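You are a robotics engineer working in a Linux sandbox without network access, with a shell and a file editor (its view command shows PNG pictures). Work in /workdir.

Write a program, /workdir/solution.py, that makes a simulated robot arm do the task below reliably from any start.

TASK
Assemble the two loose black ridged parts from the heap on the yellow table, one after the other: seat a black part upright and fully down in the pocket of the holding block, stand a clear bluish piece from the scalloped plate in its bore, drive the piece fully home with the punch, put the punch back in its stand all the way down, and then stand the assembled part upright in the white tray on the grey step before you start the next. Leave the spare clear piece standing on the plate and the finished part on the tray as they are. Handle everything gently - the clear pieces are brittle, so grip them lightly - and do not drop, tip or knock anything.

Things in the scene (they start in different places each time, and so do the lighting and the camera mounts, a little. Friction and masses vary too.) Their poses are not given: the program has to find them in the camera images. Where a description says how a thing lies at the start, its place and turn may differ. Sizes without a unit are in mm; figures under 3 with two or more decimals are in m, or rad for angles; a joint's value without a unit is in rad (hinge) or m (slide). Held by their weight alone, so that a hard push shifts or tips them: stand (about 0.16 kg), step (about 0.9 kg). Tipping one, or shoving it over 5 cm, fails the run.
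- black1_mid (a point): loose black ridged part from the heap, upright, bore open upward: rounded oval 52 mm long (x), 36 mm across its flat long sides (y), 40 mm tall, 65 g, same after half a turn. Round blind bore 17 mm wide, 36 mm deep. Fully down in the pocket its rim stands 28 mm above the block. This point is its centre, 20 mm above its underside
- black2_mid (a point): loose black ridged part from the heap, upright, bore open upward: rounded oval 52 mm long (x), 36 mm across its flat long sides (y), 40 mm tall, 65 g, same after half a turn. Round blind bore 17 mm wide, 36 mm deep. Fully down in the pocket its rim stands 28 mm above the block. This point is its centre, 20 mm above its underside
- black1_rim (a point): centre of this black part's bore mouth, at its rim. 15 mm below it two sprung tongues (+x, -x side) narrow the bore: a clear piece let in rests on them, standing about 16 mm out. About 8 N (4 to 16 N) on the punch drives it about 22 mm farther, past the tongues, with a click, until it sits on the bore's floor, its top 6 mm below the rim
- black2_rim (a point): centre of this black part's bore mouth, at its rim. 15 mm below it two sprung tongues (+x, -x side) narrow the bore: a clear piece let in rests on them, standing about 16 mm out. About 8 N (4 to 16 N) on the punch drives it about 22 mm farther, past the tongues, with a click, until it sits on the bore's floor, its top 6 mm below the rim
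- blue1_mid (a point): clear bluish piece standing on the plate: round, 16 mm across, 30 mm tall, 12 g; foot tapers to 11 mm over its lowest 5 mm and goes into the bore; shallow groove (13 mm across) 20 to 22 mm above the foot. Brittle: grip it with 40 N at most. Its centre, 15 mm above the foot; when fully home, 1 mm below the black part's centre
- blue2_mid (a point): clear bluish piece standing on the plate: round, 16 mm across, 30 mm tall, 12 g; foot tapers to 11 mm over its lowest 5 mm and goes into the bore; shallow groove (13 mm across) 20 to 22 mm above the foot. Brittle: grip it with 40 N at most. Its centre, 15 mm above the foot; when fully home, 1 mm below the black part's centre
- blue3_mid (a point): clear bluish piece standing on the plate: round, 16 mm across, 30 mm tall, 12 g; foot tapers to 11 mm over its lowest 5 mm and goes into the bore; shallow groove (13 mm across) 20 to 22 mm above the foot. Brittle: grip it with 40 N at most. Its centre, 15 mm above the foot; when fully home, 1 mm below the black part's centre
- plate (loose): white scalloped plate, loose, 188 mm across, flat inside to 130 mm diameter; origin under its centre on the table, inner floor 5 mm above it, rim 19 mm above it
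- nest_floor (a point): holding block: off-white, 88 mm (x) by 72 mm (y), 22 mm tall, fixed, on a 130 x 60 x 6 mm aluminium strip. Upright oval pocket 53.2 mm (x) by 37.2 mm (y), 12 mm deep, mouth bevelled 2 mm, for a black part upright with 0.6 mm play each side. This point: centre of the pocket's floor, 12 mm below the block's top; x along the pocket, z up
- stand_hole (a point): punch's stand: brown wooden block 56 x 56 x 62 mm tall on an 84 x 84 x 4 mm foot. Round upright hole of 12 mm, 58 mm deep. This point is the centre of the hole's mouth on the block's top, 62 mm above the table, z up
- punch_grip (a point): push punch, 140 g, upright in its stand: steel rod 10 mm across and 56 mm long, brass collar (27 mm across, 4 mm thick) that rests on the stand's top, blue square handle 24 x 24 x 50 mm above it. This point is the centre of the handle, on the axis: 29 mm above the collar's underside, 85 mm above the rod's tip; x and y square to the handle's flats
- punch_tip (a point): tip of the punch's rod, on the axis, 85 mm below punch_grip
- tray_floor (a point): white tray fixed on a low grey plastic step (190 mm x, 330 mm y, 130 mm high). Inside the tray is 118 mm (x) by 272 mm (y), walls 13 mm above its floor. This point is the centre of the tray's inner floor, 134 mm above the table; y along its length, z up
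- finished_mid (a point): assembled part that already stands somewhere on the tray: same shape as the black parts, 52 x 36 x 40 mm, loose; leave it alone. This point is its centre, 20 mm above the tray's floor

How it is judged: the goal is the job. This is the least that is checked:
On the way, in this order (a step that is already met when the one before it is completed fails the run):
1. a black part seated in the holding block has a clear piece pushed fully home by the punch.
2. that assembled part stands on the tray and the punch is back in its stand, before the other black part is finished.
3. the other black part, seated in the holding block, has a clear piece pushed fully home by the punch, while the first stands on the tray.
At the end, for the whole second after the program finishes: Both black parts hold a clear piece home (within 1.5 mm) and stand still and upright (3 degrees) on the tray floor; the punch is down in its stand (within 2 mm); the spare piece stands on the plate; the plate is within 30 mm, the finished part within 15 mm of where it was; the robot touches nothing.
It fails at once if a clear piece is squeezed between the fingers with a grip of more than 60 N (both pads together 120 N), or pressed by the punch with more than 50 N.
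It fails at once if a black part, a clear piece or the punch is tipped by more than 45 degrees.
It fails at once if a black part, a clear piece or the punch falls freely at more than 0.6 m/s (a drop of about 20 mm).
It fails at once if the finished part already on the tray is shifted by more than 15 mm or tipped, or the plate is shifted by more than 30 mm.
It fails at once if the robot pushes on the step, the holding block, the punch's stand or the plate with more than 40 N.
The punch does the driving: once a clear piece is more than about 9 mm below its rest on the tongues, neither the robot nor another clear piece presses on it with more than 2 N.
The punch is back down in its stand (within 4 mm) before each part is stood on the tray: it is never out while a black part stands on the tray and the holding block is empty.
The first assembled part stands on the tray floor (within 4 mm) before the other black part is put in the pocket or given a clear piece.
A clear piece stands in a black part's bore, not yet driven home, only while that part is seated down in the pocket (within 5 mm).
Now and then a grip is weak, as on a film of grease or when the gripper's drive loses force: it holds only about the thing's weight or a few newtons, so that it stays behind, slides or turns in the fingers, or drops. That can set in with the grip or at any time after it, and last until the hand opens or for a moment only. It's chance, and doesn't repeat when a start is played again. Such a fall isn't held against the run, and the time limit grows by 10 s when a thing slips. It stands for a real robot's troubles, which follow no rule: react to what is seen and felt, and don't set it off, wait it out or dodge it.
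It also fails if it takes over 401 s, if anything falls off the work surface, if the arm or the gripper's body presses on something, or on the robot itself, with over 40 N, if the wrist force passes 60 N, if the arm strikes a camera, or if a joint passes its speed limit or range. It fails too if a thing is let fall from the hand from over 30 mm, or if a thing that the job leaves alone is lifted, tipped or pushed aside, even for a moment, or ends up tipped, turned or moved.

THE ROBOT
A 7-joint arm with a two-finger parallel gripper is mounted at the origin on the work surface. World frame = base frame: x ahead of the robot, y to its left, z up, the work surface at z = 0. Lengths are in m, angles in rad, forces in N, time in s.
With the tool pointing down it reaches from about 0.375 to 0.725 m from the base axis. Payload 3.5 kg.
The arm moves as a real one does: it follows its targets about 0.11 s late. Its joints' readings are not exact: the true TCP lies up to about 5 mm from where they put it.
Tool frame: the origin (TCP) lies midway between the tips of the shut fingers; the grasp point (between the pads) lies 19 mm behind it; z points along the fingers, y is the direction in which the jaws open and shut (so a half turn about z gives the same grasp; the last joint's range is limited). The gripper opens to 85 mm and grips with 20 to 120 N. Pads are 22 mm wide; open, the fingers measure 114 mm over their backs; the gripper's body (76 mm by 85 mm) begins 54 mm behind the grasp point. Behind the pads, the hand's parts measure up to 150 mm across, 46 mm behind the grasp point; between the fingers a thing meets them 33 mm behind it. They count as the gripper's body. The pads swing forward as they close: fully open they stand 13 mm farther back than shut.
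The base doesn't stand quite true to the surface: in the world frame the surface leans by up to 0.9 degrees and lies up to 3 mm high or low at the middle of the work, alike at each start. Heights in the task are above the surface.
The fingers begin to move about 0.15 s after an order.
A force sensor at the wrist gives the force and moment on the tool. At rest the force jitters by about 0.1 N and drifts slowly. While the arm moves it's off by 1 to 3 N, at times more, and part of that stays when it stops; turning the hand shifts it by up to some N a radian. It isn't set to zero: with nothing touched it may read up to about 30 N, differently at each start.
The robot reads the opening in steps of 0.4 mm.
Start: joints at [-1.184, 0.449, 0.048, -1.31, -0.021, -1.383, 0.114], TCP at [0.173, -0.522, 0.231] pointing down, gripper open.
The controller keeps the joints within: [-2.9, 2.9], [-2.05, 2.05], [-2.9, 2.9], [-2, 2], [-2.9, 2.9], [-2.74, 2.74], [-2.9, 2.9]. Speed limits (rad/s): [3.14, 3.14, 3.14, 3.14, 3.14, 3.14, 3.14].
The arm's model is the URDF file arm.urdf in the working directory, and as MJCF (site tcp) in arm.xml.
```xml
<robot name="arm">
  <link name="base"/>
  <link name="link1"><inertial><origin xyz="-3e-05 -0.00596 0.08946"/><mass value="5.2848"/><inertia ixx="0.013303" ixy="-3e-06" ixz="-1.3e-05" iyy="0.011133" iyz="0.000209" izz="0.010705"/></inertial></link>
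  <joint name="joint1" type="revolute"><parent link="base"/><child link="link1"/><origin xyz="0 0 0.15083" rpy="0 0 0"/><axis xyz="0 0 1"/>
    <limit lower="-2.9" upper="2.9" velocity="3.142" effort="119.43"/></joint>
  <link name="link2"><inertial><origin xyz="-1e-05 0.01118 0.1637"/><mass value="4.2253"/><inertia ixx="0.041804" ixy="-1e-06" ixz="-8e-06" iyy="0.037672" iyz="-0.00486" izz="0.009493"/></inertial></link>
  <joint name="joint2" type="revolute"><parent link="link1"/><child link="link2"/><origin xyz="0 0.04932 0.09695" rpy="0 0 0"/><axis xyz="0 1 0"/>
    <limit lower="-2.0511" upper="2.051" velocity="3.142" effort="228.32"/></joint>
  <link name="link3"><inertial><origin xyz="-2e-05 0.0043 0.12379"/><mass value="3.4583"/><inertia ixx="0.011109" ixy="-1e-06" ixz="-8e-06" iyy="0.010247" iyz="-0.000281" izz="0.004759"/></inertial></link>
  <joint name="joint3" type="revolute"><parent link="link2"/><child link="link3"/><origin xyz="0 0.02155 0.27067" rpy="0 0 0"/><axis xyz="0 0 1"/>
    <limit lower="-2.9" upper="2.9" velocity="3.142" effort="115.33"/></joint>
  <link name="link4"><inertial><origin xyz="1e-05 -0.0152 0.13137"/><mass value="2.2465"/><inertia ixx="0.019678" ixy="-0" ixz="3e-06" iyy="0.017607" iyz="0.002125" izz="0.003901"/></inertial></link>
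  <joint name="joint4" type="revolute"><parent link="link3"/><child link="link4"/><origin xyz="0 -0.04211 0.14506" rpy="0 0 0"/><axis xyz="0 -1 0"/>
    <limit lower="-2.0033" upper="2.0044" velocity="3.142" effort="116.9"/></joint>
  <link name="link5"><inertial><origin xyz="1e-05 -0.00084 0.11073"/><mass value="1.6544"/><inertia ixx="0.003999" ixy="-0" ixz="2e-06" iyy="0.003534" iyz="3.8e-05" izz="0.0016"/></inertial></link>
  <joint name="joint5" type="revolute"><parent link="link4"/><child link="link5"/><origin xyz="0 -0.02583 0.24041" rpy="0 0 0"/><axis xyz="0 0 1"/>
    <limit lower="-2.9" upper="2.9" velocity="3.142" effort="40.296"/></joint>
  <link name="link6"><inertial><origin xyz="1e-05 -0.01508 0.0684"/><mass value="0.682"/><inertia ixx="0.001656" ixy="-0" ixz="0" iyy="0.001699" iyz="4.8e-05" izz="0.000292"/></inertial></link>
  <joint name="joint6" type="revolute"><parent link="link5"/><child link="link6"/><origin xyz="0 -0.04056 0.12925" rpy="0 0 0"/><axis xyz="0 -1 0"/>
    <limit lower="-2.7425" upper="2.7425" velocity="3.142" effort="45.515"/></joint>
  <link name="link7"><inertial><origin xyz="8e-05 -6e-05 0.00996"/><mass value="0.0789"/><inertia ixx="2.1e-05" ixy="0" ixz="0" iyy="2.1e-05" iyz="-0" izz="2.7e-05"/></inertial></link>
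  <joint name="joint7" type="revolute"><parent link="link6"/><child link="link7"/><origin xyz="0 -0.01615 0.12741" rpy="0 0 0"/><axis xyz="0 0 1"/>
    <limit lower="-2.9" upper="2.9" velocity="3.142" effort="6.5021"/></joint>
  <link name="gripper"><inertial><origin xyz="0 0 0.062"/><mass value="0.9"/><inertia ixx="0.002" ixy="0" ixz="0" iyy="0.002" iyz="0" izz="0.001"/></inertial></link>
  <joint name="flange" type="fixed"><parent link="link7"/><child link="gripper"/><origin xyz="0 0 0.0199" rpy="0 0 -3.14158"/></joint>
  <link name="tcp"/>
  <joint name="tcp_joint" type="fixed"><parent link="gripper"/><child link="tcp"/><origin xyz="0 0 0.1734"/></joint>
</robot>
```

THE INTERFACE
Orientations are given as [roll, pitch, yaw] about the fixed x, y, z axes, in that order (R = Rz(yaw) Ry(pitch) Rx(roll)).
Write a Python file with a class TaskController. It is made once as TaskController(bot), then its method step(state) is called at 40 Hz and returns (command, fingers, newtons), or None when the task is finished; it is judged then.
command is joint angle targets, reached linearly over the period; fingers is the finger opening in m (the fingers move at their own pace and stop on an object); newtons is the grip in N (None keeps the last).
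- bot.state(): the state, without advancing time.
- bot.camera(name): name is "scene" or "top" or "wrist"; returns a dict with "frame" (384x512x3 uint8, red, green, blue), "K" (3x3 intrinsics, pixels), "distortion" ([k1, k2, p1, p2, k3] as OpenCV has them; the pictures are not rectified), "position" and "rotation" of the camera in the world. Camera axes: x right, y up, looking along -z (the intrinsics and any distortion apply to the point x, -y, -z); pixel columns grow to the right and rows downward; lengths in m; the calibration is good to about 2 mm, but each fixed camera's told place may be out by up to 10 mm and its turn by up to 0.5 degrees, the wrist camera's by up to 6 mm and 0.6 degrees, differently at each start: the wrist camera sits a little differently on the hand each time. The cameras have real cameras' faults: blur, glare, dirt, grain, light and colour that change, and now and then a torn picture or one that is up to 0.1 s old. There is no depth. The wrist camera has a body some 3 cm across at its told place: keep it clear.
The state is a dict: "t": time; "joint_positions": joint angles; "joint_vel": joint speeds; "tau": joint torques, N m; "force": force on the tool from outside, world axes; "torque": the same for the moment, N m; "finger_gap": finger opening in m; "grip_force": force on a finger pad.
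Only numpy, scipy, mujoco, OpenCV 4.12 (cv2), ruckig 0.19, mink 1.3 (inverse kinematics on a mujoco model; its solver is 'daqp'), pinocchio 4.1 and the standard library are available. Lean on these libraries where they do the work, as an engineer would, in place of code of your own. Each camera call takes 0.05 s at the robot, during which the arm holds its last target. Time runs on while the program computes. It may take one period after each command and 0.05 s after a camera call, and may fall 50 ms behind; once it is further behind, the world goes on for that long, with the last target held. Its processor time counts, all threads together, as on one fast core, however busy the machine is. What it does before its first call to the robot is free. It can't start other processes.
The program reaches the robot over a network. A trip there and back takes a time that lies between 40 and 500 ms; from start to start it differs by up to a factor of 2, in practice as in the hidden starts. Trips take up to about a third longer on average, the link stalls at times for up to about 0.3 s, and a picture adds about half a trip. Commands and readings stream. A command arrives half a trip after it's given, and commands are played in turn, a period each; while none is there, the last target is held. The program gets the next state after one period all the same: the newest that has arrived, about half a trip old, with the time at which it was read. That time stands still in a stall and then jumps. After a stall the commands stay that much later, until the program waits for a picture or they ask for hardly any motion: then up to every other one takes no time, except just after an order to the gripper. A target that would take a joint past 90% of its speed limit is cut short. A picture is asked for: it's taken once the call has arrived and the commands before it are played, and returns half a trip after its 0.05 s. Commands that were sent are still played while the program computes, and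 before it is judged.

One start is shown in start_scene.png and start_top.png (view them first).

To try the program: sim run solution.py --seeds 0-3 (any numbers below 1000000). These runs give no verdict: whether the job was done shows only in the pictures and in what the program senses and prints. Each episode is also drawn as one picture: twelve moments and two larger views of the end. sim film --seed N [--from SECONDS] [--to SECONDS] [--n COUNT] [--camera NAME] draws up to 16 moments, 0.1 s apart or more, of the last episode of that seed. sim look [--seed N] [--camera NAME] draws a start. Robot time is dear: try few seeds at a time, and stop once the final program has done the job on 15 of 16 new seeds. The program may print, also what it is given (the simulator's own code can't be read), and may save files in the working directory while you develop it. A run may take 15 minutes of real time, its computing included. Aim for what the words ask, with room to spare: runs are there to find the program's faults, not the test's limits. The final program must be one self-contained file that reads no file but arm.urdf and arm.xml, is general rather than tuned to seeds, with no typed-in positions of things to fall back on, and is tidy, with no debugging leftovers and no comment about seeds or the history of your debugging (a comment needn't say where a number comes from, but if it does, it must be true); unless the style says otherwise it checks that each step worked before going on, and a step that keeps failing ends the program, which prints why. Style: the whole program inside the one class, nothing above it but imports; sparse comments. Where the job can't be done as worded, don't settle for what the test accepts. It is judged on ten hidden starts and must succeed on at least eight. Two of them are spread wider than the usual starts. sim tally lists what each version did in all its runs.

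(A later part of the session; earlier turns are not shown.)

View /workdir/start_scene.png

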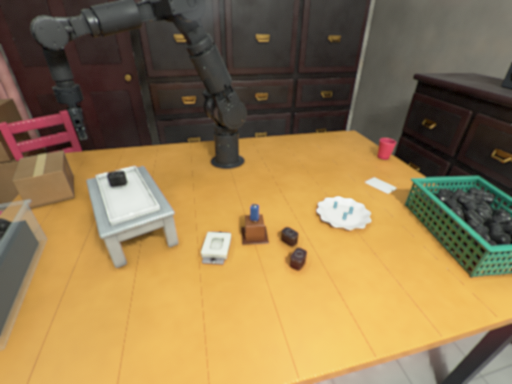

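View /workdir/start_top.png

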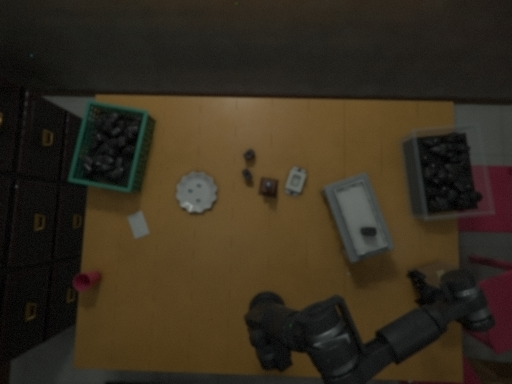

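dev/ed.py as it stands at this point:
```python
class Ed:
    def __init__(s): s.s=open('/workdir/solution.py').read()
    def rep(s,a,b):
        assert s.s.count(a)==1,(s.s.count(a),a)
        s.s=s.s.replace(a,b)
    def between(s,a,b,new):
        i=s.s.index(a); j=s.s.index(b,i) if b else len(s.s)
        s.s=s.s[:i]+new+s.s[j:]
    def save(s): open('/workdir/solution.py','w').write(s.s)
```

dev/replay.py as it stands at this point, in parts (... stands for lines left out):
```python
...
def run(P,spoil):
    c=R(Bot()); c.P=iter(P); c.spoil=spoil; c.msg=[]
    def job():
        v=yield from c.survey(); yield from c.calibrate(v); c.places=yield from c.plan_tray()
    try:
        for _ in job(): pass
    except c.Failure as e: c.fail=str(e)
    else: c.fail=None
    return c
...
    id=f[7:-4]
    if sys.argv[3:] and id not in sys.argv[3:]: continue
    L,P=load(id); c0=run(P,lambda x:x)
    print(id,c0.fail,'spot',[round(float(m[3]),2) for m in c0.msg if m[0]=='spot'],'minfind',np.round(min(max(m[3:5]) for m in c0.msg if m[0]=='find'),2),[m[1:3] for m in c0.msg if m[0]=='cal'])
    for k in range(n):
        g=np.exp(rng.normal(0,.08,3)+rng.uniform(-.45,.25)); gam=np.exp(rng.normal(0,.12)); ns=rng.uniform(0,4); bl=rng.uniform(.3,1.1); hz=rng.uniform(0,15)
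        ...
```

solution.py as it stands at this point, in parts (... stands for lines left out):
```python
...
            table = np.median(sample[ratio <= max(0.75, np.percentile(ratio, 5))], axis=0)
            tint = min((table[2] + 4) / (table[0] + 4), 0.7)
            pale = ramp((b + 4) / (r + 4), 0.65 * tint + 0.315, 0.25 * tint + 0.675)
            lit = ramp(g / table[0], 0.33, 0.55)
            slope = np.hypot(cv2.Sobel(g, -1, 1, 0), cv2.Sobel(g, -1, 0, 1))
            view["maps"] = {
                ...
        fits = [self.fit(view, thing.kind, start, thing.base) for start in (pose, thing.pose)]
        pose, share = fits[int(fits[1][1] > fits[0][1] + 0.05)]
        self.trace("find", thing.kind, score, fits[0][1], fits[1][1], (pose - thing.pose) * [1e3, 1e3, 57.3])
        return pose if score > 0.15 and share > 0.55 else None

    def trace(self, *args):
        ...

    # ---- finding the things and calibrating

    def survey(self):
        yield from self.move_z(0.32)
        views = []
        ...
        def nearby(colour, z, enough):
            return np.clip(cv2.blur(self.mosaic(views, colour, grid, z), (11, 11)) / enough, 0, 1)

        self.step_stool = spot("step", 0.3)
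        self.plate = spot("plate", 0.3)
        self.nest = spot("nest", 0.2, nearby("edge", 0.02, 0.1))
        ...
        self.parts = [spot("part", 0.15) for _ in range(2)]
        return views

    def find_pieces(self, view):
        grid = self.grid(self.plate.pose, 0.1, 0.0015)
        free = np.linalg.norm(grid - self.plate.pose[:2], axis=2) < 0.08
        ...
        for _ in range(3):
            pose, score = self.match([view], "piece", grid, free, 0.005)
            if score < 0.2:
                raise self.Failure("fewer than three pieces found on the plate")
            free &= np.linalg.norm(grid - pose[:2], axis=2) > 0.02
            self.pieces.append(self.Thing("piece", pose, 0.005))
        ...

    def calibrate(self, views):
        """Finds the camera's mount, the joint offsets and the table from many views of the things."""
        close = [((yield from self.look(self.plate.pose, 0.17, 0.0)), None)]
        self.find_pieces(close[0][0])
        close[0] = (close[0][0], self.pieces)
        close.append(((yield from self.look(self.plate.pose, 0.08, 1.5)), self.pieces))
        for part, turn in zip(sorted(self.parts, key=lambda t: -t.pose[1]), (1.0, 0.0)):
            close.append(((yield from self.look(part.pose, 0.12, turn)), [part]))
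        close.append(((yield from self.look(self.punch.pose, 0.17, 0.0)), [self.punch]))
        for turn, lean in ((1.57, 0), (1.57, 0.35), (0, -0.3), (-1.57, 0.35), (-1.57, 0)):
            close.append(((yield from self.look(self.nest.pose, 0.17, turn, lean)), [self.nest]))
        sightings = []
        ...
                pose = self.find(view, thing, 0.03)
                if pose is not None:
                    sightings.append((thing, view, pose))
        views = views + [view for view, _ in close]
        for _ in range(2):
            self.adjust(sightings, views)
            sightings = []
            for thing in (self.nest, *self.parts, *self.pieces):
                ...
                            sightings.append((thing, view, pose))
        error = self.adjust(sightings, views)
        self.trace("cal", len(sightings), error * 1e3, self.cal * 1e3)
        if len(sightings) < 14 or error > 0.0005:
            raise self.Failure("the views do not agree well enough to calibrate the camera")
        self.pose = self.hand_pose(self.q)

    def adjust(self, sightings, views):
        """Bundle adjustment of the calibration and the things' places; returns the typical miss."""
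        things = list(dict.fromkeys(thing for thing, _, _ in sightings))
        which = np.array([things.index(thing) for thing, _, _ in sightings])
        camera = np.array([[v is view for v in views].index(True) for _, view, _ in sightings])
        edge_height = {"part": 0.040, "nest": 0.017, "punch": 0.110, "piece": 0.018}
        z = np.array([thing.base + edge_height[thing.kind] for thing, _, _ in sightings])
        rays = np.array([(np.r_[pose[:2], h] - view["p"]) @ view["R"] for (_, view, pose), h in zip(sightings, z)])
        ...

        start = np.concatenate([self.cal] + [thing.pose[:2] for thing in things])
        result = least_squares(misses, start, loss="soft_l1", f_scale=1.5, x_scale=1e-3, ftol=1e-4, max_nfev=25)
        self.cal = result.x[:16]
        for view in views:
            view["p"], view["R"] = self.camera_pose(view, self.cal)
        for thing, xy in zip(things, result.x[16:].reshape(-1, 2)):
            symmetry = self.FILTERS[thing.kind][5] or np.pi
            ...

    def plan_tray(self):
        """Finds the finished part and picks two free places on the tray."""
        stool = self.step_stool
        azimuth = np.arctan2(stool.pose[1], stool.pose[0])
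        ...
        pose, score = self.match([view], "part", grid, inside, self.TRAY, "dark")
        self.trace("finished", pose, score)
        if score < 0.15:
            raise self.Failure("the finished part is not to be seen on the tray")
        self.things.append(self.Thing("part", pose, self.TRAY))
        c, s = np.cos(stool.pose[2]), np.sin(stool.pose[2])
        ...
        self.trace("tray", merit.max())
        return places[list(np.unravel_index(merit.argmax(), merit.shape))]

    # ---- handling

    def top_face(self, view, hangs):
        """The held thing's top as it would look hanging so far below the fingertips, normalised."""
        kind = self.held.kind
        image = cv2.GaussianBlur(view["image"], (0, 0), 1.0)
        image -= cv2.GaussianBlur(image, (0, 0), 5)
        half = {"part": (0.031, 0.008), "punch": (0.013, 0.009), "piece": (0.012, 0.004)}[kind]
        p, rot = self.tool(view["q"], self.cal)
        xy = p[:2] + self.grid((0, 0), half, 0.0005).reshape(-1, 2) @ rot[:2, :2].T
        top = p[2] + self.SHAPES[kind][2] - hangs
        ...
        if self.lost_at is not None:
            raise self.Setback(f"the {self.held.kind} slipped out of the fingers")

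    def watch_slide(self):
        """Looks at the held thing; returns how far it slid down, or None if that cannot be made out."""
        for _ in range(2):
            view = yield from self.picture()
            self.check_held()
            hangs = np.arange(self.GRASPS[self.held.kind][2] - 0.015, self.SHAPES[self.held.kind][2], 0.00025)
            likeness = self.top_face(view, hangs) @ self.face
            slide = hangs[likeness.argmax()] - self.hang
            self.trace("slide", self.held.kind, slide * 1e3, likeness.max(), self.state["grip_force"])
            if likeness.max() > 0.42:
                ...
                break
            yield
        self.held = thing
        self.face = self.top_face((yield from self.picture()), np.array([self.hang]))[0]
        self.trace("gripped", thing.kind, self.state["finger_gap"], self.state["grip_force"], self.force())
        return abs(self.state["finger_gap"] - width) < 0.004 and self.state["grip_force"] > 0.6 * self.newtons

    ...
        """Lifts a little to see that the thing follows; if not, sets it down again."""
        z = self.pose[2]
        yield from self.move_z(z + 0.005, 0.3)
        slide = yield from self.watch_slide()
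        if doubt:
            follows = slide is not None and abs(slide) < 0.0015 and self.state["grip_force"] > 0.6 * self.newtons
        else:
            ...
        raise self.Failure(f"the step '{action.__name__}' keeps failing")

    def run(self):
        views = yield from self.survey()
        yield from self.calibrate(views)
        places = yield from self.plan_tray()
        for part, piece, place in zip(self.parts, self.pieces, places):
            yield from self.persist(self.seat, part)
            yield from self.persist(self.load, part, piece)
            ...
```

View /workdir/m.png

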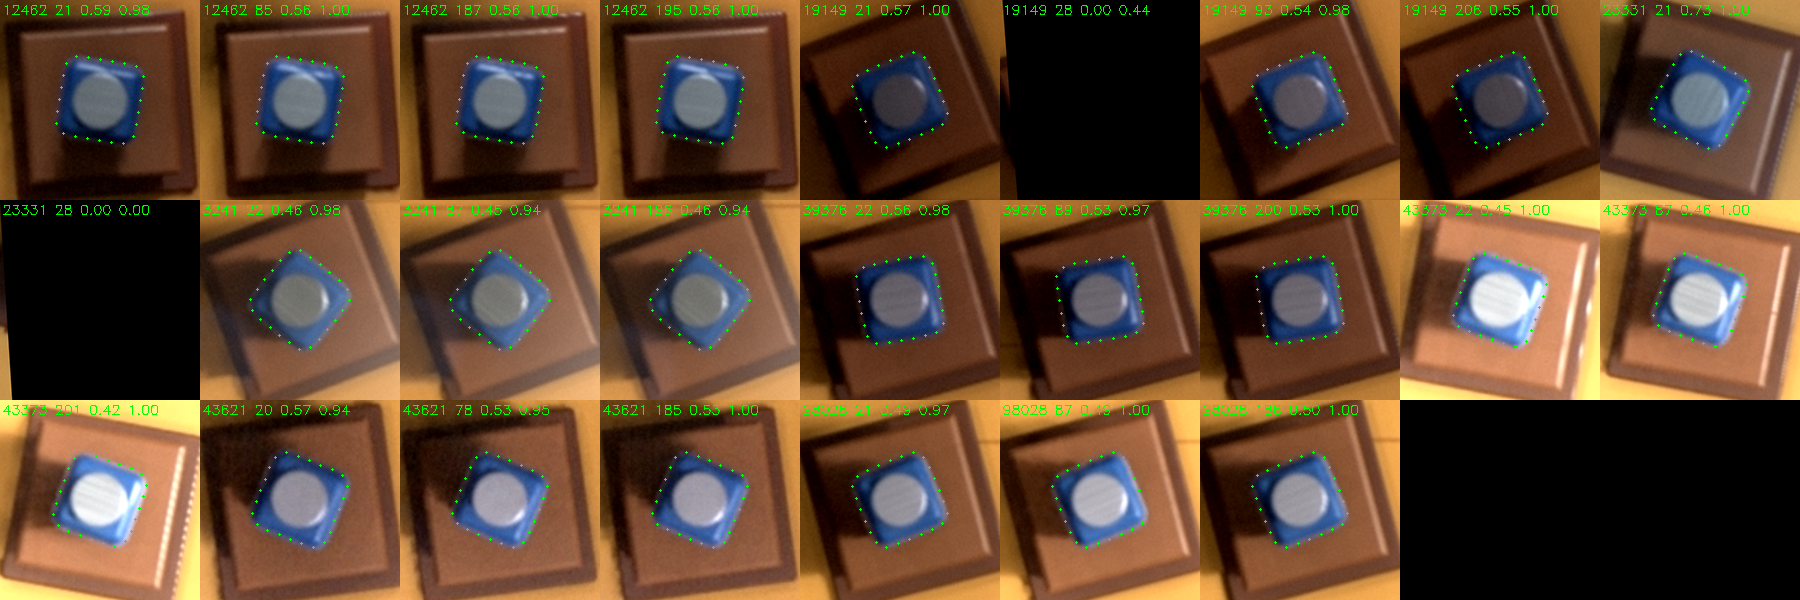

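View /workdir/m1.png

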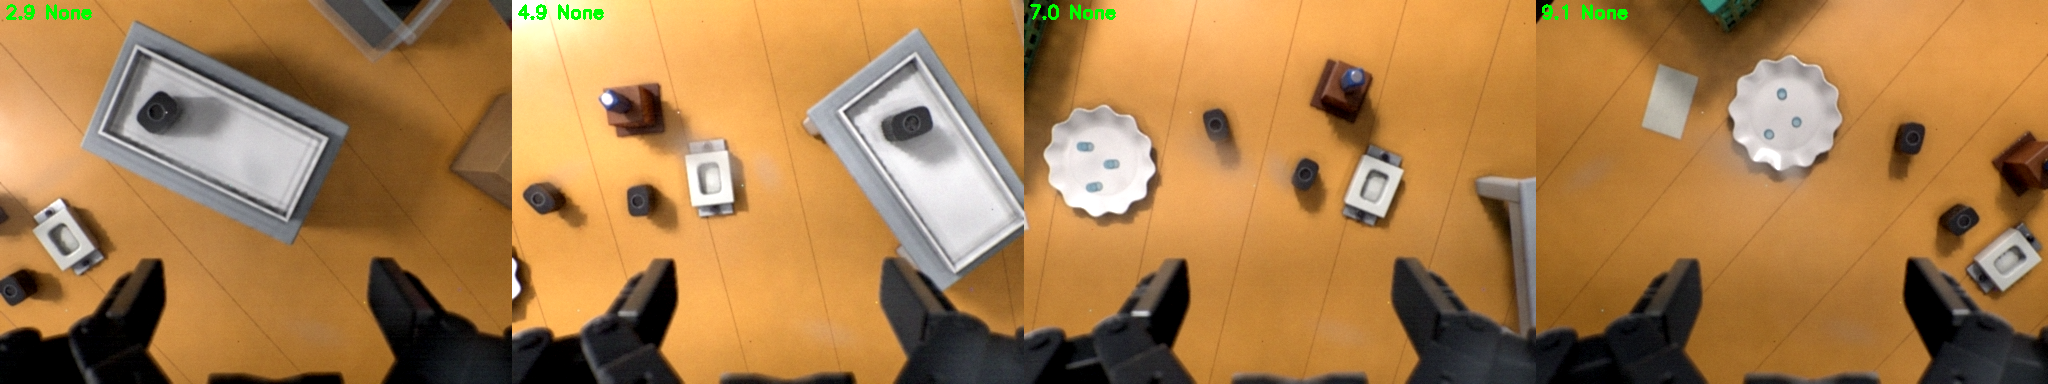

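```bash
cd /workdir/dev; python - <<'E'
from ed import *
e=Ed()
e.between('''            lit = ramp(g / table[0]''','''                "blue":''','''            hue = (g - b + 2) / np.maximum(r - b + 2, 1) * (table[0] - table[2]) / max(table[1] - table[2], 1)
            view["maps"] = {
                "pale": pale,
                "white": pale * ramp(g / table[0], 0.33, 0.55),
                "black": pale * ramp(g / table[0], 0.75, 0.35),
                "dark": ramp(g / np.percentile(g[:240], 90), 0.8, 0.2),
                "brown": ramp(hue, 0.9, 0.7) * ramp(r - b, 4, 12),
''')
e.rep("return pose if score > 0.15 and share > 0.55 else None","return pose if share > (0.55 if score > 0.15 else 0.75) else None")
e.between("    def survey(","    def find_pieces(",'''    def survey(self, shift):
        views = []
        for azimuth in np.array([-0.72, -0.24, 0.24, 0.72]) + shift:
            c, s = np.cos(azimuth), np.sin(azimuth)
            yield from self.travel(np.array([0.53 * c, 0.53 * s, 0.46, azimuth, 0.2 * s, -0.2 * c]))
            views.append((yield from self.picture()))
        self.things = []
        grid = self.grid((0.50, 0), (0.42, 0.8), 0.004)
        radius = np.linalg.norm(grid, axis=2)
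        free = (radius > 0.33) & (radius < 0.78)

        def spot(kind, least, rivals=1, evidence=1):
            weight, candidates = free * evidence, []
            for _ in range(rivals):
                pose, score = self.match(views, kind, grid, weight)
                weight = weight * (np.linalg.norm(grid - pose[:2], axis=2) > 0.05)
                if rivals > 1:
                    score *= max(self.fit(view, kind, pose, 0.0)[1] for view in views)
                candidates.append((score, pose))
            score, pose = max(candidates, key=lambda c: c[0])
            self.trace("spot", kind, pose, score, np.array([c[0] for c in candidates]))
            if score < least:
                raise self.Setback(f"no {kind} found on the table")
            for size, corner, _ in self.SOLIDS[kind]:
                free[self.box_distance(grid, pose, size, corner) < 0.02] = False
            self.things.append(self.Thing(kind, pose))
            return self.things[-1]

        stand = np.clip(cv2.blur(self.mosaic(views, "brown", grid, 0.04), (15, 15)) / 0.3, 0.25, 1)
        self.stool = spot("step", 0.3)
        self.plate = spot("plate", 0.3)
        self.nest = spot("nest", 0.2, rivals=3)
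        self.punch = spot("punch", 0.04, evidence=stand)
        self.parts = [spot("part", 0.12, rivals=n) for n in (3, 2)]
        return views

''')
e.s=e.s.replace("step_stool","stool")
e.rep('raise self.Failure("fewer than three','raise self.Setback("fewer than three')
e.between('''        close = [((yield from self.look(self.plate.pose, 0.17''','''        for part, turn in zip(sorted''','''        view = yield from self.look(self.plate.pose, 0.17, 0.0)
        self.find_pieces(view)
        close = [(view, self.pieces), ((yield from self.look(self.plate.pose, 0.08, 1.5)), self.pieces)]
''')
e.rep('''        close.append(((yield from self.look(self.punch.pose, 0.17, 0.0)), [self.punch]))
''','''        punch_view = yield from self.look(self.punch.pose, 0.17, 0.0)
''')
e.rep('''        views = views + [view for view, _ in close]
        for _ in range(2):
''','''        views = views + [punch_view] + [view for view, _ in close]
        for _ in range(2):
            if len(sightings) < 6:
                raise self.Setback("too little was recognised in the close views")
''')
e.rep('''        if len(sightings) < 14 or error > 0.0005:
            raise self.Failure("the views do not agree well enough to calibrate the camera")
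        self.pose = self.hand_pose(self.q)
''','''        seen = [thing for thing, _, _ in sightings]
        punch = self.find(punch_view, self.punch, 0.035)
        if punch is None or seen.count(self.nest) < 3 or not all(t in seen for t in self.parts + self.pieces):
            raise self.Setback("not every thing was recognised in the close views")
        if error > 0.0004:
            raise self.Setback("the views do not agree well enough to calibrate the camera")
        self.punch.pose = punch
''')
e.rep('''        self.cal = result.x[:16]
''','''        self.cal = result.x[:16]
        self.pose = self.hand_pose(self.q)
''')
e.rep('''"nest": 0.017, "punch": 0.110, "piece"''','''"nest": 0.017, "piece"''')
e.rep('raise self.Failure("the finished part is not','raise self.Setback("the finished part is not')
e.rep('''    # ---- handling
''','''    def explore(self, shifts):
        views = yield from self.survey(next(shifts))
        yield from self.calibrate(views)
        return (yield from self.plan_tray())

    # ---- handling
''')
e.rep('''        views = yield from self.survey()
        yield from self.calibrate(views)
        places = yield from self.plan_tray()
        for part, piece''','''        places = yield from self.persist(self.explore, iter((0, 0.15, -0.15, 0.08, -0.08)))
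        for part, piece''')
# slide template
e.rep("def top_face(self, view, hangs):","def top_face(self, view, hangs, moved):")
e.rep('''        half = {"part": (0.031, 0.008), "punch": (0.013, 0.009), "piece": (0.012, 0.004)}[kind]
''','''        # In changed light a part is known by its ends, in the same light better by its bore alone.
        part = (0.031, 0.008) if moved else (0.015, 0.013)
        half = {"part": part, "punch": (0.013, 0.009), "piece": (0.012, 0.004)}[kind]
''')
e.rep("def watch_slide(self):","def watch_slide(self, moved=True):")
e.rep('''            hangs = np.arange(self.GRASPS[self.held.kind][2] - 0.015, self.SHAPES[self.held.kind][2], 0.00025)
            likeness = self.top_face(view, hangs) @ self.face
''','''            at_grip = self.GRASPS[self.held.kind][2]
            hangs = np.arange(at_grip - 0.015, self.SHAPES[self.held.kind][2], 0.00025)
            likeness = self.top_face(view, hangs, moved) @ self.top_face(self.grip_view, np.array([at_grip]), moved)[0]
''')
e.rep("        self.face = self.top_face((yield from self.picture()), np.array([self.hang]))[0]\n","        self.grip_view = yield from self.picture()\n")
e.rep('''        slide = yield from self.watch_slide()
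        if doubt''','''        slide = yield from self.watch_slide(moved=False)
        if doubt''')
e.save()
s=open('replay.py').read()
s=s.replace("v=yield from c.survey(); yield from c.calibrate(v); c.places=yield from c.plan_tray()","c.places=yield from c.explore(iter([0]))").replace("except c.Failure as e","except (c.Failure,c.Setback) as e")
s=s.replace("[round(float(m[3]),2) for m in c0.msg if m[0]=='spot']","[m[4] for m in c0.msg if m[0]=='spot']").replace("err>.0012","err>.0006")
open('replay.py','w').write(s)
E
(python replay.py 0 8 > /tmp/a0 & python replay.py 1 8 > /tmp/a1 & python replay.py 2 8 >/tmp/a2; wait); sed 's/array//g' /tmp/a0; grep "^  " /tmp/a1 /tmp/a2
```

```text
12462 None spot [([0.84]), ([0.83]), ([0.74, 0.45, 0.09]), ([0.31], dtype=float32), ([0.52, 0.47, 0.05]), ([0.47, 0.05])] minfind 0.78 [(25, np.float64(0.05954695566065501))]
    None punch 0.8 [0.65 0.64 0.68] 0.94 3.7 0.8 [('step', 0.82), ('plate', 0.81), ('nest', 0.67), ('punch', 0.27), ('part', 0.55), ('part', 0.46)]
    None nest 0.8 [0.82 0.85 0.87] 0.81 2.3 0.7 [('step', 0.82), ('plate', 0.82), ('nest', 0.68), ('punch', 0.29), ('part', 0.55), ('part', 0.45)]
    None nest 1.1 [0.78 0.99 0.79] 1.06 3.2 0.6 [('step', 0.84), ('plate', 0.82), ('nest', 0.73), ('punch', 0.21), ('part', 0.54), ('part', 0.46)]
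    None punch 0.8 [1.03 1.24 1.09] 1.19 3.9 1.0 [('step', 0.83), ('plate', 0.82), ('nest', 0.7), ('punch', 0.3), ('part', 0.51), ('part', 0.41)]
19149 None spot [([0.93]), ([0.85]), ([0.46, 0.7 , 0.09]), ([0.48], dtype=float32), ([0.53, 0.56, 0.04]), ([0.53, 0.04])] minfind 0.56 [(30, np.float64(0.07156829652116689))]
    None punch 0.7 [0.86 0.96 1.09] 0.93 1.9 0.8 [('step', 0.92), ('plate', 0.81), ('nest', 0.65), ('punch', 0.64), ('part', 0.62), ('part', 0.54)]
    None step 1.8 [0.89 0.85 0.92] 0.93 1.9 0.8 [('step', 0.93), ('plate', 0.84), ('nest', 0.68), ('punch', 0.51), ('part', 0.53), ('part', 0.52)]
    None punch 1.4 [0.65 0.61 0.68] 1.1 3.4 0.5 [('step', 0.92), ('plate', 0.83), ('nest', 0.64), ('punch', 0.45), ('part', 0.56), ('part', 0.51)]
    None step 1.8 [0.99 0.84 0.89] 1.11 2.3 0.9 [('step', 0.93), ('plate', 0.86), ('nest', 0.7), ('punch', 0.43), ('part', 0.55), ('part', 0.5)]
    None punch 0.8 [1.11 0.89 1.13] 0.94 1.6 1.0 [('step', 0.93), ('plate', 0.84), ('nest', 0.67), ('punch', 0.57), ('part', 0.6), ('part', 0.56)]
23331 None spot [([0.88]), ([0.81]), ([0.69, 0.39, 0.11]), ([0.54], dtype=float32), ([0.72, 0.63, 0.07]), ([0.63, 0.07])] minfind 0.78 [(28, np.float64(0.08371384607881051))]
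    None punch 0.7 [0.84 0.81 0.83] 0.99 2.0 0.7 [('step', 0.87), ('plate', 0.8), ('nest', 0.68), ('punch', 0.48), ('part', 0.7), ('part', 0.68)]
    None punch 0.7 [1.35 1.15 1.26] 0.97 2.1 0.4 [('step', 0.81), ('plate', 0.81), ('nest', 0.69), ('punch', 0.5), ('part', 0.72), ('part', 0.65)]
    None piece 0.9 [0.71 0.7  0.72] 0.98 4.0 0.9 [('step', 0.86), ('plate', 0.78), ('nest', 0.6), ('punch', 0.5), ('part', 0.62), ('part', 0.59)]
    None piece 0.8 [0.93 1.05 1.07] 0.95 1.7 0.7 [('step', 0.83), ('plate', 0.76), ('nest', 0.64), ('punch', 0.6), ('part', 0.73), ('part', 0.69)]
    None punch 0.7 [1.15 1.1  1.1 ] 0.96 3.4 1.0 [('step', 0.85), ('plate', 0.8), ('nest', 0.64), ('punch', 0.44), ('part', 0.66), ('part', 0.6)]
3241 None spot [([0.95]), ([0.82]), ([0.75, 0.41, 0.12]), ([0.26], dtype=float32), ([0.61, 0.62, 0.12]), ([0.61, 0.12])] minfind 0.61 [(26, np.float64(0.06231828033256407))]
    None punch 0.6 [0.89 0.83 0.89] 1.03 2.8 0.9 [('step', 0.95), ('plate', 0.82), ('nest', 0.73), ('punch', 0.26), ('part', 0.59), ('part', 0.54)]
    not every thing was recognised in the close views 0 -1000.0 [1.37 0.98 1.32] 0.82 2.7 0.4 [('step', 0.95), ('plate', 0.82), ('nest', 0.7), ('punch', 0.37), ('part', 0.62), ('part', 0.6)]
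    not every thing was recognised in the close views 0 -1000.0 [0.69 0.66 0.67] 0.87 3.8 1.1 [('step', 0.95), ('plate', 0.81), ('nest', 0.67), ('punch', 0.16), ('part', 0.53), ('part', 0.45)]
39376 None spot [([0.87]), ([0.83]), ([0.73, 0.43, 0.12]), ([0.51], dtype=float32), ([0.63, 0.62, 0.09]), ([0.62, 0.09])] minfind 0.61 [(24, np.float64(0.058606190471659325))]
    None piece 0.6 [0.69 0.63 0.67] 0.89 1.3 1.0 [('step', 0.87), ('plate', 0.84), ('nest', 0.66), ('punch', 0.48), ('part', 0.6), ('part', 0.55)]
43373 None spot [([0.95]), ([0.8]), ([0.41, 0.69, 0.1 ]), ([0.37], dtype=float32), ([0.64, 0.59, 0.05]), ([0.59, 0.05])] minfind 0.0 [(24, np.float64(0.06555007388200812))]
43621 None spot [([0.92]), ([0.69]), ([0.48, 0.71, 0.09]), ([0.43], dtype=float32), ([0.67, 0.63, 0.06]), ([0.63, 0.06])] minfind 0.76 [(29, np.float64(0.06948558258288846))]
    None plate 0.8 [0.95 0.96 1.  ] 0.75 1.6 0.8 [('step', 0.91), ('plate', 0.63), ('nest', 0.66), ('punch', 0.4), ('part', 0.66), ('part', 0.61)]
    None piece 0.6 [1.08 1.07 0.73] 1.12 3.7 0.6 [('step', 0.81), ('plate', 0.66), ('nest', 0.54), ('punch', 0.05), ('part', 0.47), ('part', 0.33)]
98028 None spot [([0.89]), ([0.86]), ([0.72, 0.42, 0.11]), ([0.31], dtype=float32), ([0.62, 0.59, 0.06]), ([0.59, 0.06])] minfind 0.65 [(28, np.float64(0.08067738707059217))]
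    None piece 0.8 [0.72 0.74 0.73] 1.25 2.4 0.7 [('step', 0.89), ('plate', 0.86), ('nest', 0.73), ('punch', 0.28), ('part', 0.62), ('part', 0.62)]
    None piece 0.9 [0.81 0.77 0.66] 0.98 2.6 1.1 [('step', 0.9), ('plate', 0.89), ('nest', 0.73), ('punch', 0.12), ('part', 0.5), ('part', 0.49)]
    None piece 0.7 [0.87 0.74 0.91] 0.94 1.8 0.8 [('step', 0.88), ('plate', 0.85), ('nest', 0.68), ('punch', 0.46), ('part', 0.58), ('part', 0.56)]
    None piece 0.8 [1.17 1.2  1.26] 1.0 3.8 0.9 [('step', 0.85), ('plate', 0.85), ('nest', 0.72), ('punch', 0.37), ('part', 0.6), ('part', 0.57)]
    None piece 0.8 [0.84 1.04 1.05] 1.21 3.3 0.4 [('step', 0.87), ('plate', 0.83), ('nest', 0.69), ('punch', 0.48), ('part', 0.68), ('part', 0.66)]
/tmp/a1:    None part 0.9 [0.71 0.75 0.59] 1.02 1.4 1.0 [('step', 0.86), ('plate', 0.85), ('nest', 0.74), ('punch', 0.11), ('part', 0.56), ('part', 0.48)]
/tmp/a1:    None piece 0.9 [0.81 0.86 0.82] 0.93 3.4 1.0 [('step', 0.83), ('plate', 0.82), ('nest', 0.7), ('punch', 0.23), ('part', 0.42), ('part', 0.37)]
/tmp/a1:    None nest 0.9 [1.06 1.04 1.04] 0.77 3.7 0.6 [('step', 0.83), ('plate', 0.83), ('nest', 0.7), ('punch', 0.21), ('part', 0.55), ('part', 0.48)]
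/tmp/a1:    None nest 0.8 [0.91 1.08 1.02] 0.86 3.9 0.5 [('step', 0.81), ('plate', 0.81), ('nest', 0.69), ('punch', 0.31), ('part', 0.54), ('part', 0.45)]
/tmp/a1:    None step 1.2 [0.73 0.75 0.94] 0.96 2.1 0.9 [('step', 0.79), ('plate', 0.78), ('nest', 0.65), ('punch', 0.53), ('part', 0.59), ('part', 0.48)]
/tmp/a1:    None step 1.8 [1.2  1.12 1.13] 1.05 3.2 0.9 [('step', 0.93), ('plate', 0.86), ('nest', 0.67), ('punch', 0.45), ('part', 0.49), ('part', 0.48)]
/tmp/a1:    None step 1.8 [0.98 0.82 0.96] 0.97 2.6 0.8 [('step', 0.93), ('plate', 0.85), ('nest', 0.7), ('punch', 0.52), ('part', 0.58), ('part', 0.53)]
/tmp/a1:    None punch 0.8 [0.92 0.93 0.98] 0.92 1.1 0.8 [('step', 0.93), ('plate', 0.83), ('nest', 0.68), ('punch', 0.48), ('part', 0.61), ('part', 0.57)]
/tmp/a1:    None step 0.7 [0.71 0.76 0.82] 0.92 4.0 0.5 [('step', 0.93), ('plate', 0.82), ('nest', 0.65), ('punch', 0.57), ('part', 0.56), ('part', 0.52)]
/tmp/a1:    None punch 0.6 [1.12 1.15 1.19] 1.04 2.6 0.6 [('step', 0.83), ('plate', 0.78), ('nest', 0.67), ('punch', 0.59), ('part', 0.7), ('part', 0.67)]
/tmp/a1:    None punch 0.9 [0.95 0.8  0.84] 0.89 3.2 0.9 [('step', 0.89), ('plate', 0.82), ('nest', 0.69), ('punch', 0.42), ('part', 0.6), ('part', 0.55)]
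/tmp/a1:    None part 1.4 [0.75 0.65 0.73] 0.88 4.0 0.3 [('step', 0.87), ('plate', 0.8), ('nest', 0.68), ('punch', 0.5), ('part', 0.65), ('part', 0.63)]
/tmp/a1:    None punch 0.8 [0.98 0.77 0.89] 0.97 3.6 0.6 [('step', 0.88), ('plate', 0.82), ('nest', 0.69), ('punch', 0.49), ('part', 0.64), ('part', 0.62)]
/tmp/a1:    None punch 0.9 [0.98 1.08 0.82] 1.03 3.0 0.6 [('step', 0.9), ('plate', 0.84), ('nest', 0.7), ('punch', 0.25), ('part', 0.64), ('part', 0.56)]
/tmp/a1:    None punch 1.1 [0.99 0.99 0.96] 1.03 3.0 0.8 [('step', 0.88), ('plate', 0.81), ('nest', 0.67), ('punch', 0.5), ('part', 0.62), ('part', 0.57)]
/tmp/a1:    None punch 0.8 [0.79 0.79 0.84] 1.13 1.5 0.4 [('step', 0.87), ('plate', 0.79), ('nest', 0.67), ('punch', 0.62), ('part', 0.72), ('part', 0.67)]
/tmp/a1:    None punch 0.6 [0.89 0.77 0.83] 1.2 1.3 0.8 [('step', 0.89), ('plate', 0.82), ('nest', 0.7), ('punch', 0.57), ('part', 0.69), ('part', 0.6)]
/tmp/a1:    None piece 0.7 [0.79 0.71 0.75] 1.09 2.1 0.6 [('step', 0.95), ('plate', 0.83), ('nest', 0.73), ('punch', 0.21), ('part', 0.63), ('part', 0.62)]
/tmp/a1:    None plate 0.8 [1.4  1.28 1.2 ] 1.03 1.2 0.6 [('step', 0.95), ('plate', 0.86), ('nest', 0.75), ('punch', 0.14), ('part', 0.57), ('part', 0.55)]
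/tmp/a1:    None part 0.7 [0.85 0.77 0.87] 0.96 3.9 0.3 [('step', 0.95), ('plate', 0.81), ('nest', 0.72), ('punch', 0.32), ('part', 0.61), ('part', 0.61)]
/tmp/a1:    None part 0.6 [0.7  0.77 0.77] 1.02 1.8 0.6 [('step', 0.95), ('plate', 0.79), ('nest', 0.74), ('punch', 0.28), ('part', 0.64), ('part', 0.64)]
/tmp/a1:    None part 0.7 [1.43 1.18 1.32] 0.88 1.5 1.0 [('step', 0.87), ('plate', 0.84), ('nest', 0.68), ('punch', 0.49), ('part', 0.62), ('part', 0.61)]
/tmp/a1:    None part 0.7 [0.88 1.05 0.99] 1.19 3.8 0.3 [('step', 0.87), ('plate', 0.82), ('nest', 0.71), ('punch', 0.52), ('part', 0.64), ('part', 0.62)]
/tmp/a1:    None punch 0.7 [1.33 1.22 1.14] 0.85 1.3 1.1 [('step', 0.93), ('plate', 0.73), ('nest', 0.68), ('punch', 0.18), ('part', 0.54), ('part', 0.46)]
/tmp/a1:    None plate 0.8 [1.02 0.97 1.08] 1.08 0.2 1.0 [('step', 0.92), ('plate', 0.67), ('nest', 0.68), ('punch', 0.53), ('part', 0.68), ('part', 0.65)]
/tmp/a1:    None plate 0.8 [1.03 0.97 1.07] 0.85 2.3 0.5 [('step', 0.92), ('plate', 0.65), ('nest', 0.67), ('punch', 0.44), ('part', 0.69), ('part', 0.63)]
/tmp/a1:    None plate 0.8 [1.   0.92 1.11] 1.04 0.5 0.5 [('step', 0.92), ('plate', 0.66), ('nest', 0.66), ('punch', 0.57), ('part', 0.72), ('part', 0.66)]
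/tmp/a1:    None plate 0.8 [1.16 1.33 1.22] 0.85 3.8 0.3 [('step', 0.92), ('plate', 0.65), ('nest', 0.63), ('punch', 0.35), ('part', 0.62), ('part', 0.55)]
/tmp/a1:    None piece 0.9 [0.74 0.72 0.74] 1.06 1.3 0.9 [('step', 0.89), ('plate', 0.86), ('nest', 0.71), ('punch', 0.27), ('part', 0.62), ('part', 0.59)]
/tmp/a1:    None piece 0.8 [1.17 1.01 1.12] 1.07 0.3 0.9 [('step', 0.86), ('plate', 0.87), ('nest', 0.76), ('punch', 0.32), ('part', 0.59), ('part', 0.59)]
/tmp/a1:    None piece 0.8 [0.78 0.73 0.68] 1.11 2.1 0.9 [('step', 0.9), ('plate', 0.88), ('nest', 0.76), ('punch', 0.19), ('part', 0.54), ('part', 0.48)]
/tmp/a1:    None piece 0.7 [0.91 0.93 0.93] 1.02 1.8 0.6 [('step', 0.88), ('plate', 0.85), ('nest', 0.72), ('punch', 0.3), ('part', 0.63), ('part', 0.62)]
/tmp/a1:    None piece 0.8 [0.88 0.85 0.95] 1.1 1.3 0.6 [('step', 0.88), ('plate', 0.85), ('nest', 0.69), ('punch', 0.45), ('part', 0.62), ('part', 0.61)]
/tmp/a1:    None piece 0.7 [0.73 0.77 0.81] 0.93 3.7 0.6 [('step', 0.87), ('plate', 0.84), ('nest', 0.68), ('punch', 0.38), ('part', 0.63), ('part', 0.55)]
/tmp/a2:    None step 1.0 [0.69 0.65 0.66] 1.24 2.9 0.5 [('step', 0.85), ('plate', 0.83), ('nest', 0.73), ('punch', 0.27), ('part', 0.54), ('part', 0.51)]
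/tmp/a2:    None piece 1.7 [0.72 0.72 0.7 ] 1.16 3.8 0.5 [('step', 0.84), ('plate', 0.83), ('nest', 0.7), ('punch', 0.24), ('part', 0.52), ('part', 0.46)]
/tmp/a2:    None nest 0.8 [0.9  0.89 0.79] 0.97 3.0 0.8 [('step', 0.85), ('plate', 0.84), ('nest', 0.73), ('punch', 0.14), ('part', 0.55), ('part', 0.44)]
/tmp/a2:    None step 1.8 [0.9  0.76 0.87] 0.94 2.3 1.0 [('step', 0.93), ('plate', 0.85), ('nest', 0.64), ('punch', 0.5), ('part', 0.5), ('part', 0.49)]
/tmp/a2:    None step 1.8 [0.85 0.67 0.71] 0.9 2.7 0.3 [('step', 0.93), ('plate', 0.86), ('nest', 0.69), ('punch', 0.37), ('part', 0.55), ('part', 0.53)]
/tmp/a2:    None punch 0.8 [1.28 1.16 1.26] 1.01 0.4 0.9 [('step', 0.93), ('plate', 0.85), ('nest', 0.69), ('punch', 0.49), ('part', 0.6), ('part', 0.58)]
/tmp/a2:    None punch 0.8 [1.   0.97 0.98] 0.95 3.1 0.7 [('step', 0.93), ('plate', 0.85), ('nest', 0.66), ('punch', 0.46), ('part', 0.52), ('part', 0.47)]
/tmp/a2:    None step 1.8 [0.86 0.89 1.15] 1.09 4.0 0.7 [('step', 0.92), ('plate', 0.81), ('nest', 0.62), ('punch', 0.71), ('part', 0.53), ('part', 0.52)]
/tmp/a2:    None step 1.8 [0.68 0.68 0.58] 1.11 4.0 0.4 [('step', 0.93), ('plate', 0.86), ('nest', 0.66), ('punch', 0.32), ('part', 0.54), ('part', 0.5)]
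/tmp/a2:    None punch 0.7 [0.73 0.6  0.71] 1.18 1.2 0.5 [('step', 0.89), ('plate', 0.82), ('nest', 0.71), ('punch', 0.64), ('part', 0.69), ('part', 0.62)]
/tmp/a2:    None punch 0.8 [0.92 0.77 0.95] 1.01 2.1 0.5 [('step', 0.86), ('plate', 0.79), ('nest', 0.67), ('punch', 0.65), ('part', 0.72), ('part', 0.68)]
/tmp/a2:    None part 1.2 [0.78 0.67 0.71] 1.06 2.0 1.0 [('step', 0.89), ('plate', 0.82), ('nest', 0.66), ('punch', 0.49), ('part', 0.62), ('part', 0.56)]
/tmp/a2:    None part 1.0 [0.79 0.84 0.76] 0.88 3.5 0.4 [('step', 0.87), ('plate', 0.8), ('nest', 0.69), ('punch', 0.34), ('part', 0.69), ('part', 0.64)]
/tmp/a2:    None part 0.6 [0.78 0.71 0.81] 1.07 3.9 0.4 [('step', 0.95), ('plate', 0.81), ('nest', 0.71), ('punch', 0.34), ('part', 0.61), ('part', 0.61)]
/tmp/a2:    None piece 0.8 [1.04 1.06 1.11] 0.89 3.4 0.9 [('step', 0.95), ('plate', 0.79), ('nest', 0.71), ('punch', 0.28), ('part', 0.59), ('part', 0.58)]
/tmp/a2:    None plate 0.8 [1.25 1.07 1.1 ] 1.06 2.8 0.7 [('step', 0.95), ('plate', 0.85), ('nest', 0.76), ('punch', 0.2), ('part', 0.55), ('part', 0.54)]
/tmp/a2:    None punch 0.6 [1.04 1.02 1.33] 0.94 2.2 0.5 [('step', 0.94), ('plate', 0.71), ('nest', 0.7), ('punch', 0.61), ('part', 0.68), ('part', 0.68)]
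/tmp/a2:    None part 0.9 [0.69 0.75 0.71] 1.04 3.5 1.1 [('step', 0.86), ('plate', 0.82), ('nest', 0.63), ('punch', 0.41), ('part', 0.57), ('part', 0.5)]
/tmp/a2:    None plate 0.8 [1.4  1.29 1.25] 1.45 2.4 1.1 [('step', 0.87), ('plate', 0.83), ('nest', 0.66), ('punch', 0.46), ('part', 0.56), ('part', 0.53)]
/tmp/a2:    None part 0.6 [0.86 0.96 0.88] 1.17 1.1 0.8 [('step', 0.87), ('plate', 0.83), ('nest', 0.7), ('punch', 0.49), ('part', 0.6), ('part', 0.6)]
/tmp/a2:    not every thing was recognised in the close views 0 -1000.0 [1.14 0.98 1.04] 1.06 1.3 0.4 [('step', 0.95), ('plate', 0.8), ('nest', 0.66), ('punch', 0.36), ('part', 0.57), ('part', 0.57)]
/tmp/a2:    None plate 0.8 [0.89 1.07 0.94] 1.09 3.4 0.8 [('step', 0.92), ('plate', 0.65), ('nest', 0.64), ('punch', 0.35), ('part', 0.67), ('part', 0.62)]
/tmp/a2:    None plate 0.8 [0.9  0.82 0.97] 0.96 3.4 0.6 [('step', 0.92), ('plate', 0.67), ('nest', 0.66), ('punch', 0.57), ('part', 0.66), ('part', 0.62)]
/tmp/a2:    None plate 0.8 [0.63 0.7  0.7 ] 0.94 0.2 0.9 [('step', 0.91), ('plate', 0.62), ('nest', 0.66), ('punch', 0.41), ('part', 0.71), ('part', 0.64)]
/tmp/a2:    None plate 0.8 [0.96 1.   1.  ] 1.03 0.9 0.6 [('step', 0.92), ('plate', 0.66), ('nest', 0.7), ('punch', 0.42), ('part', 0.71), ('part', 0.65)]
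/tmp/a2:    None plate 1.8 [0.61 0.62 0.74] 0.75 0.7 1.0 [('step', 0.88), ('plate', 0.56), ('nest', 0.56), ('punch', 0.59), ('part', 0.68), ('part', 0.6)]
/tmp/a2:    None piece 0.9 [0.78 0.69 0.76] 0.89 2.0 1.1 [('step', 0.92), ('plate', 0.68), ('nest', 0.65), ('punch', 0.42), ('part', 0.62), ('part', 0.59)]
/tmp/a2:    None plate 0.8 [0.87 1.13 1.02] 0.85 2.7 1.1 [('step', 0.9), ('plate', 0.58), ('nest', 0.58), ('punch', 0.37), ('part', 0.6), ('part', 0.51)]
/tmp/a2:    None piece 0.7 [0.75 0.75 0.79] 1.09 1.2 0.8 [('step', 0.88), ('plate', 0.85), ('nest', 0.72), ('punch', 0.34), ('part', 0.67), ('part', 0.64)]
/tmp/a2:    None piece 0.6 [0.63 0.73 0.72] 1.1 0.7 1.0 [('step', 0.87), ('plate', 0.83), ('nest', 0.68), ('punch', 0.32), ('part', 0.68), ('part', 0.67)]
/tmp/a2:    None piece 1.0 [1.2  1.21 1.32] 1.17 3.6 0.9 [('step', 0.85), ('plate', 0.85), ('nest', 0.68), ('punch', 0.42), ('part', 0.62), ('part', 0.6)]
/tmp/a2:    None nest 0.7 [0.8  0.77 0.69] 1.26 1.6 1.0 [('step', 0.9), ('plate', 0.88), ('nest', 0.76), ('punch', 0.19), ('part', 0.54), ('part', 0.54)]
```

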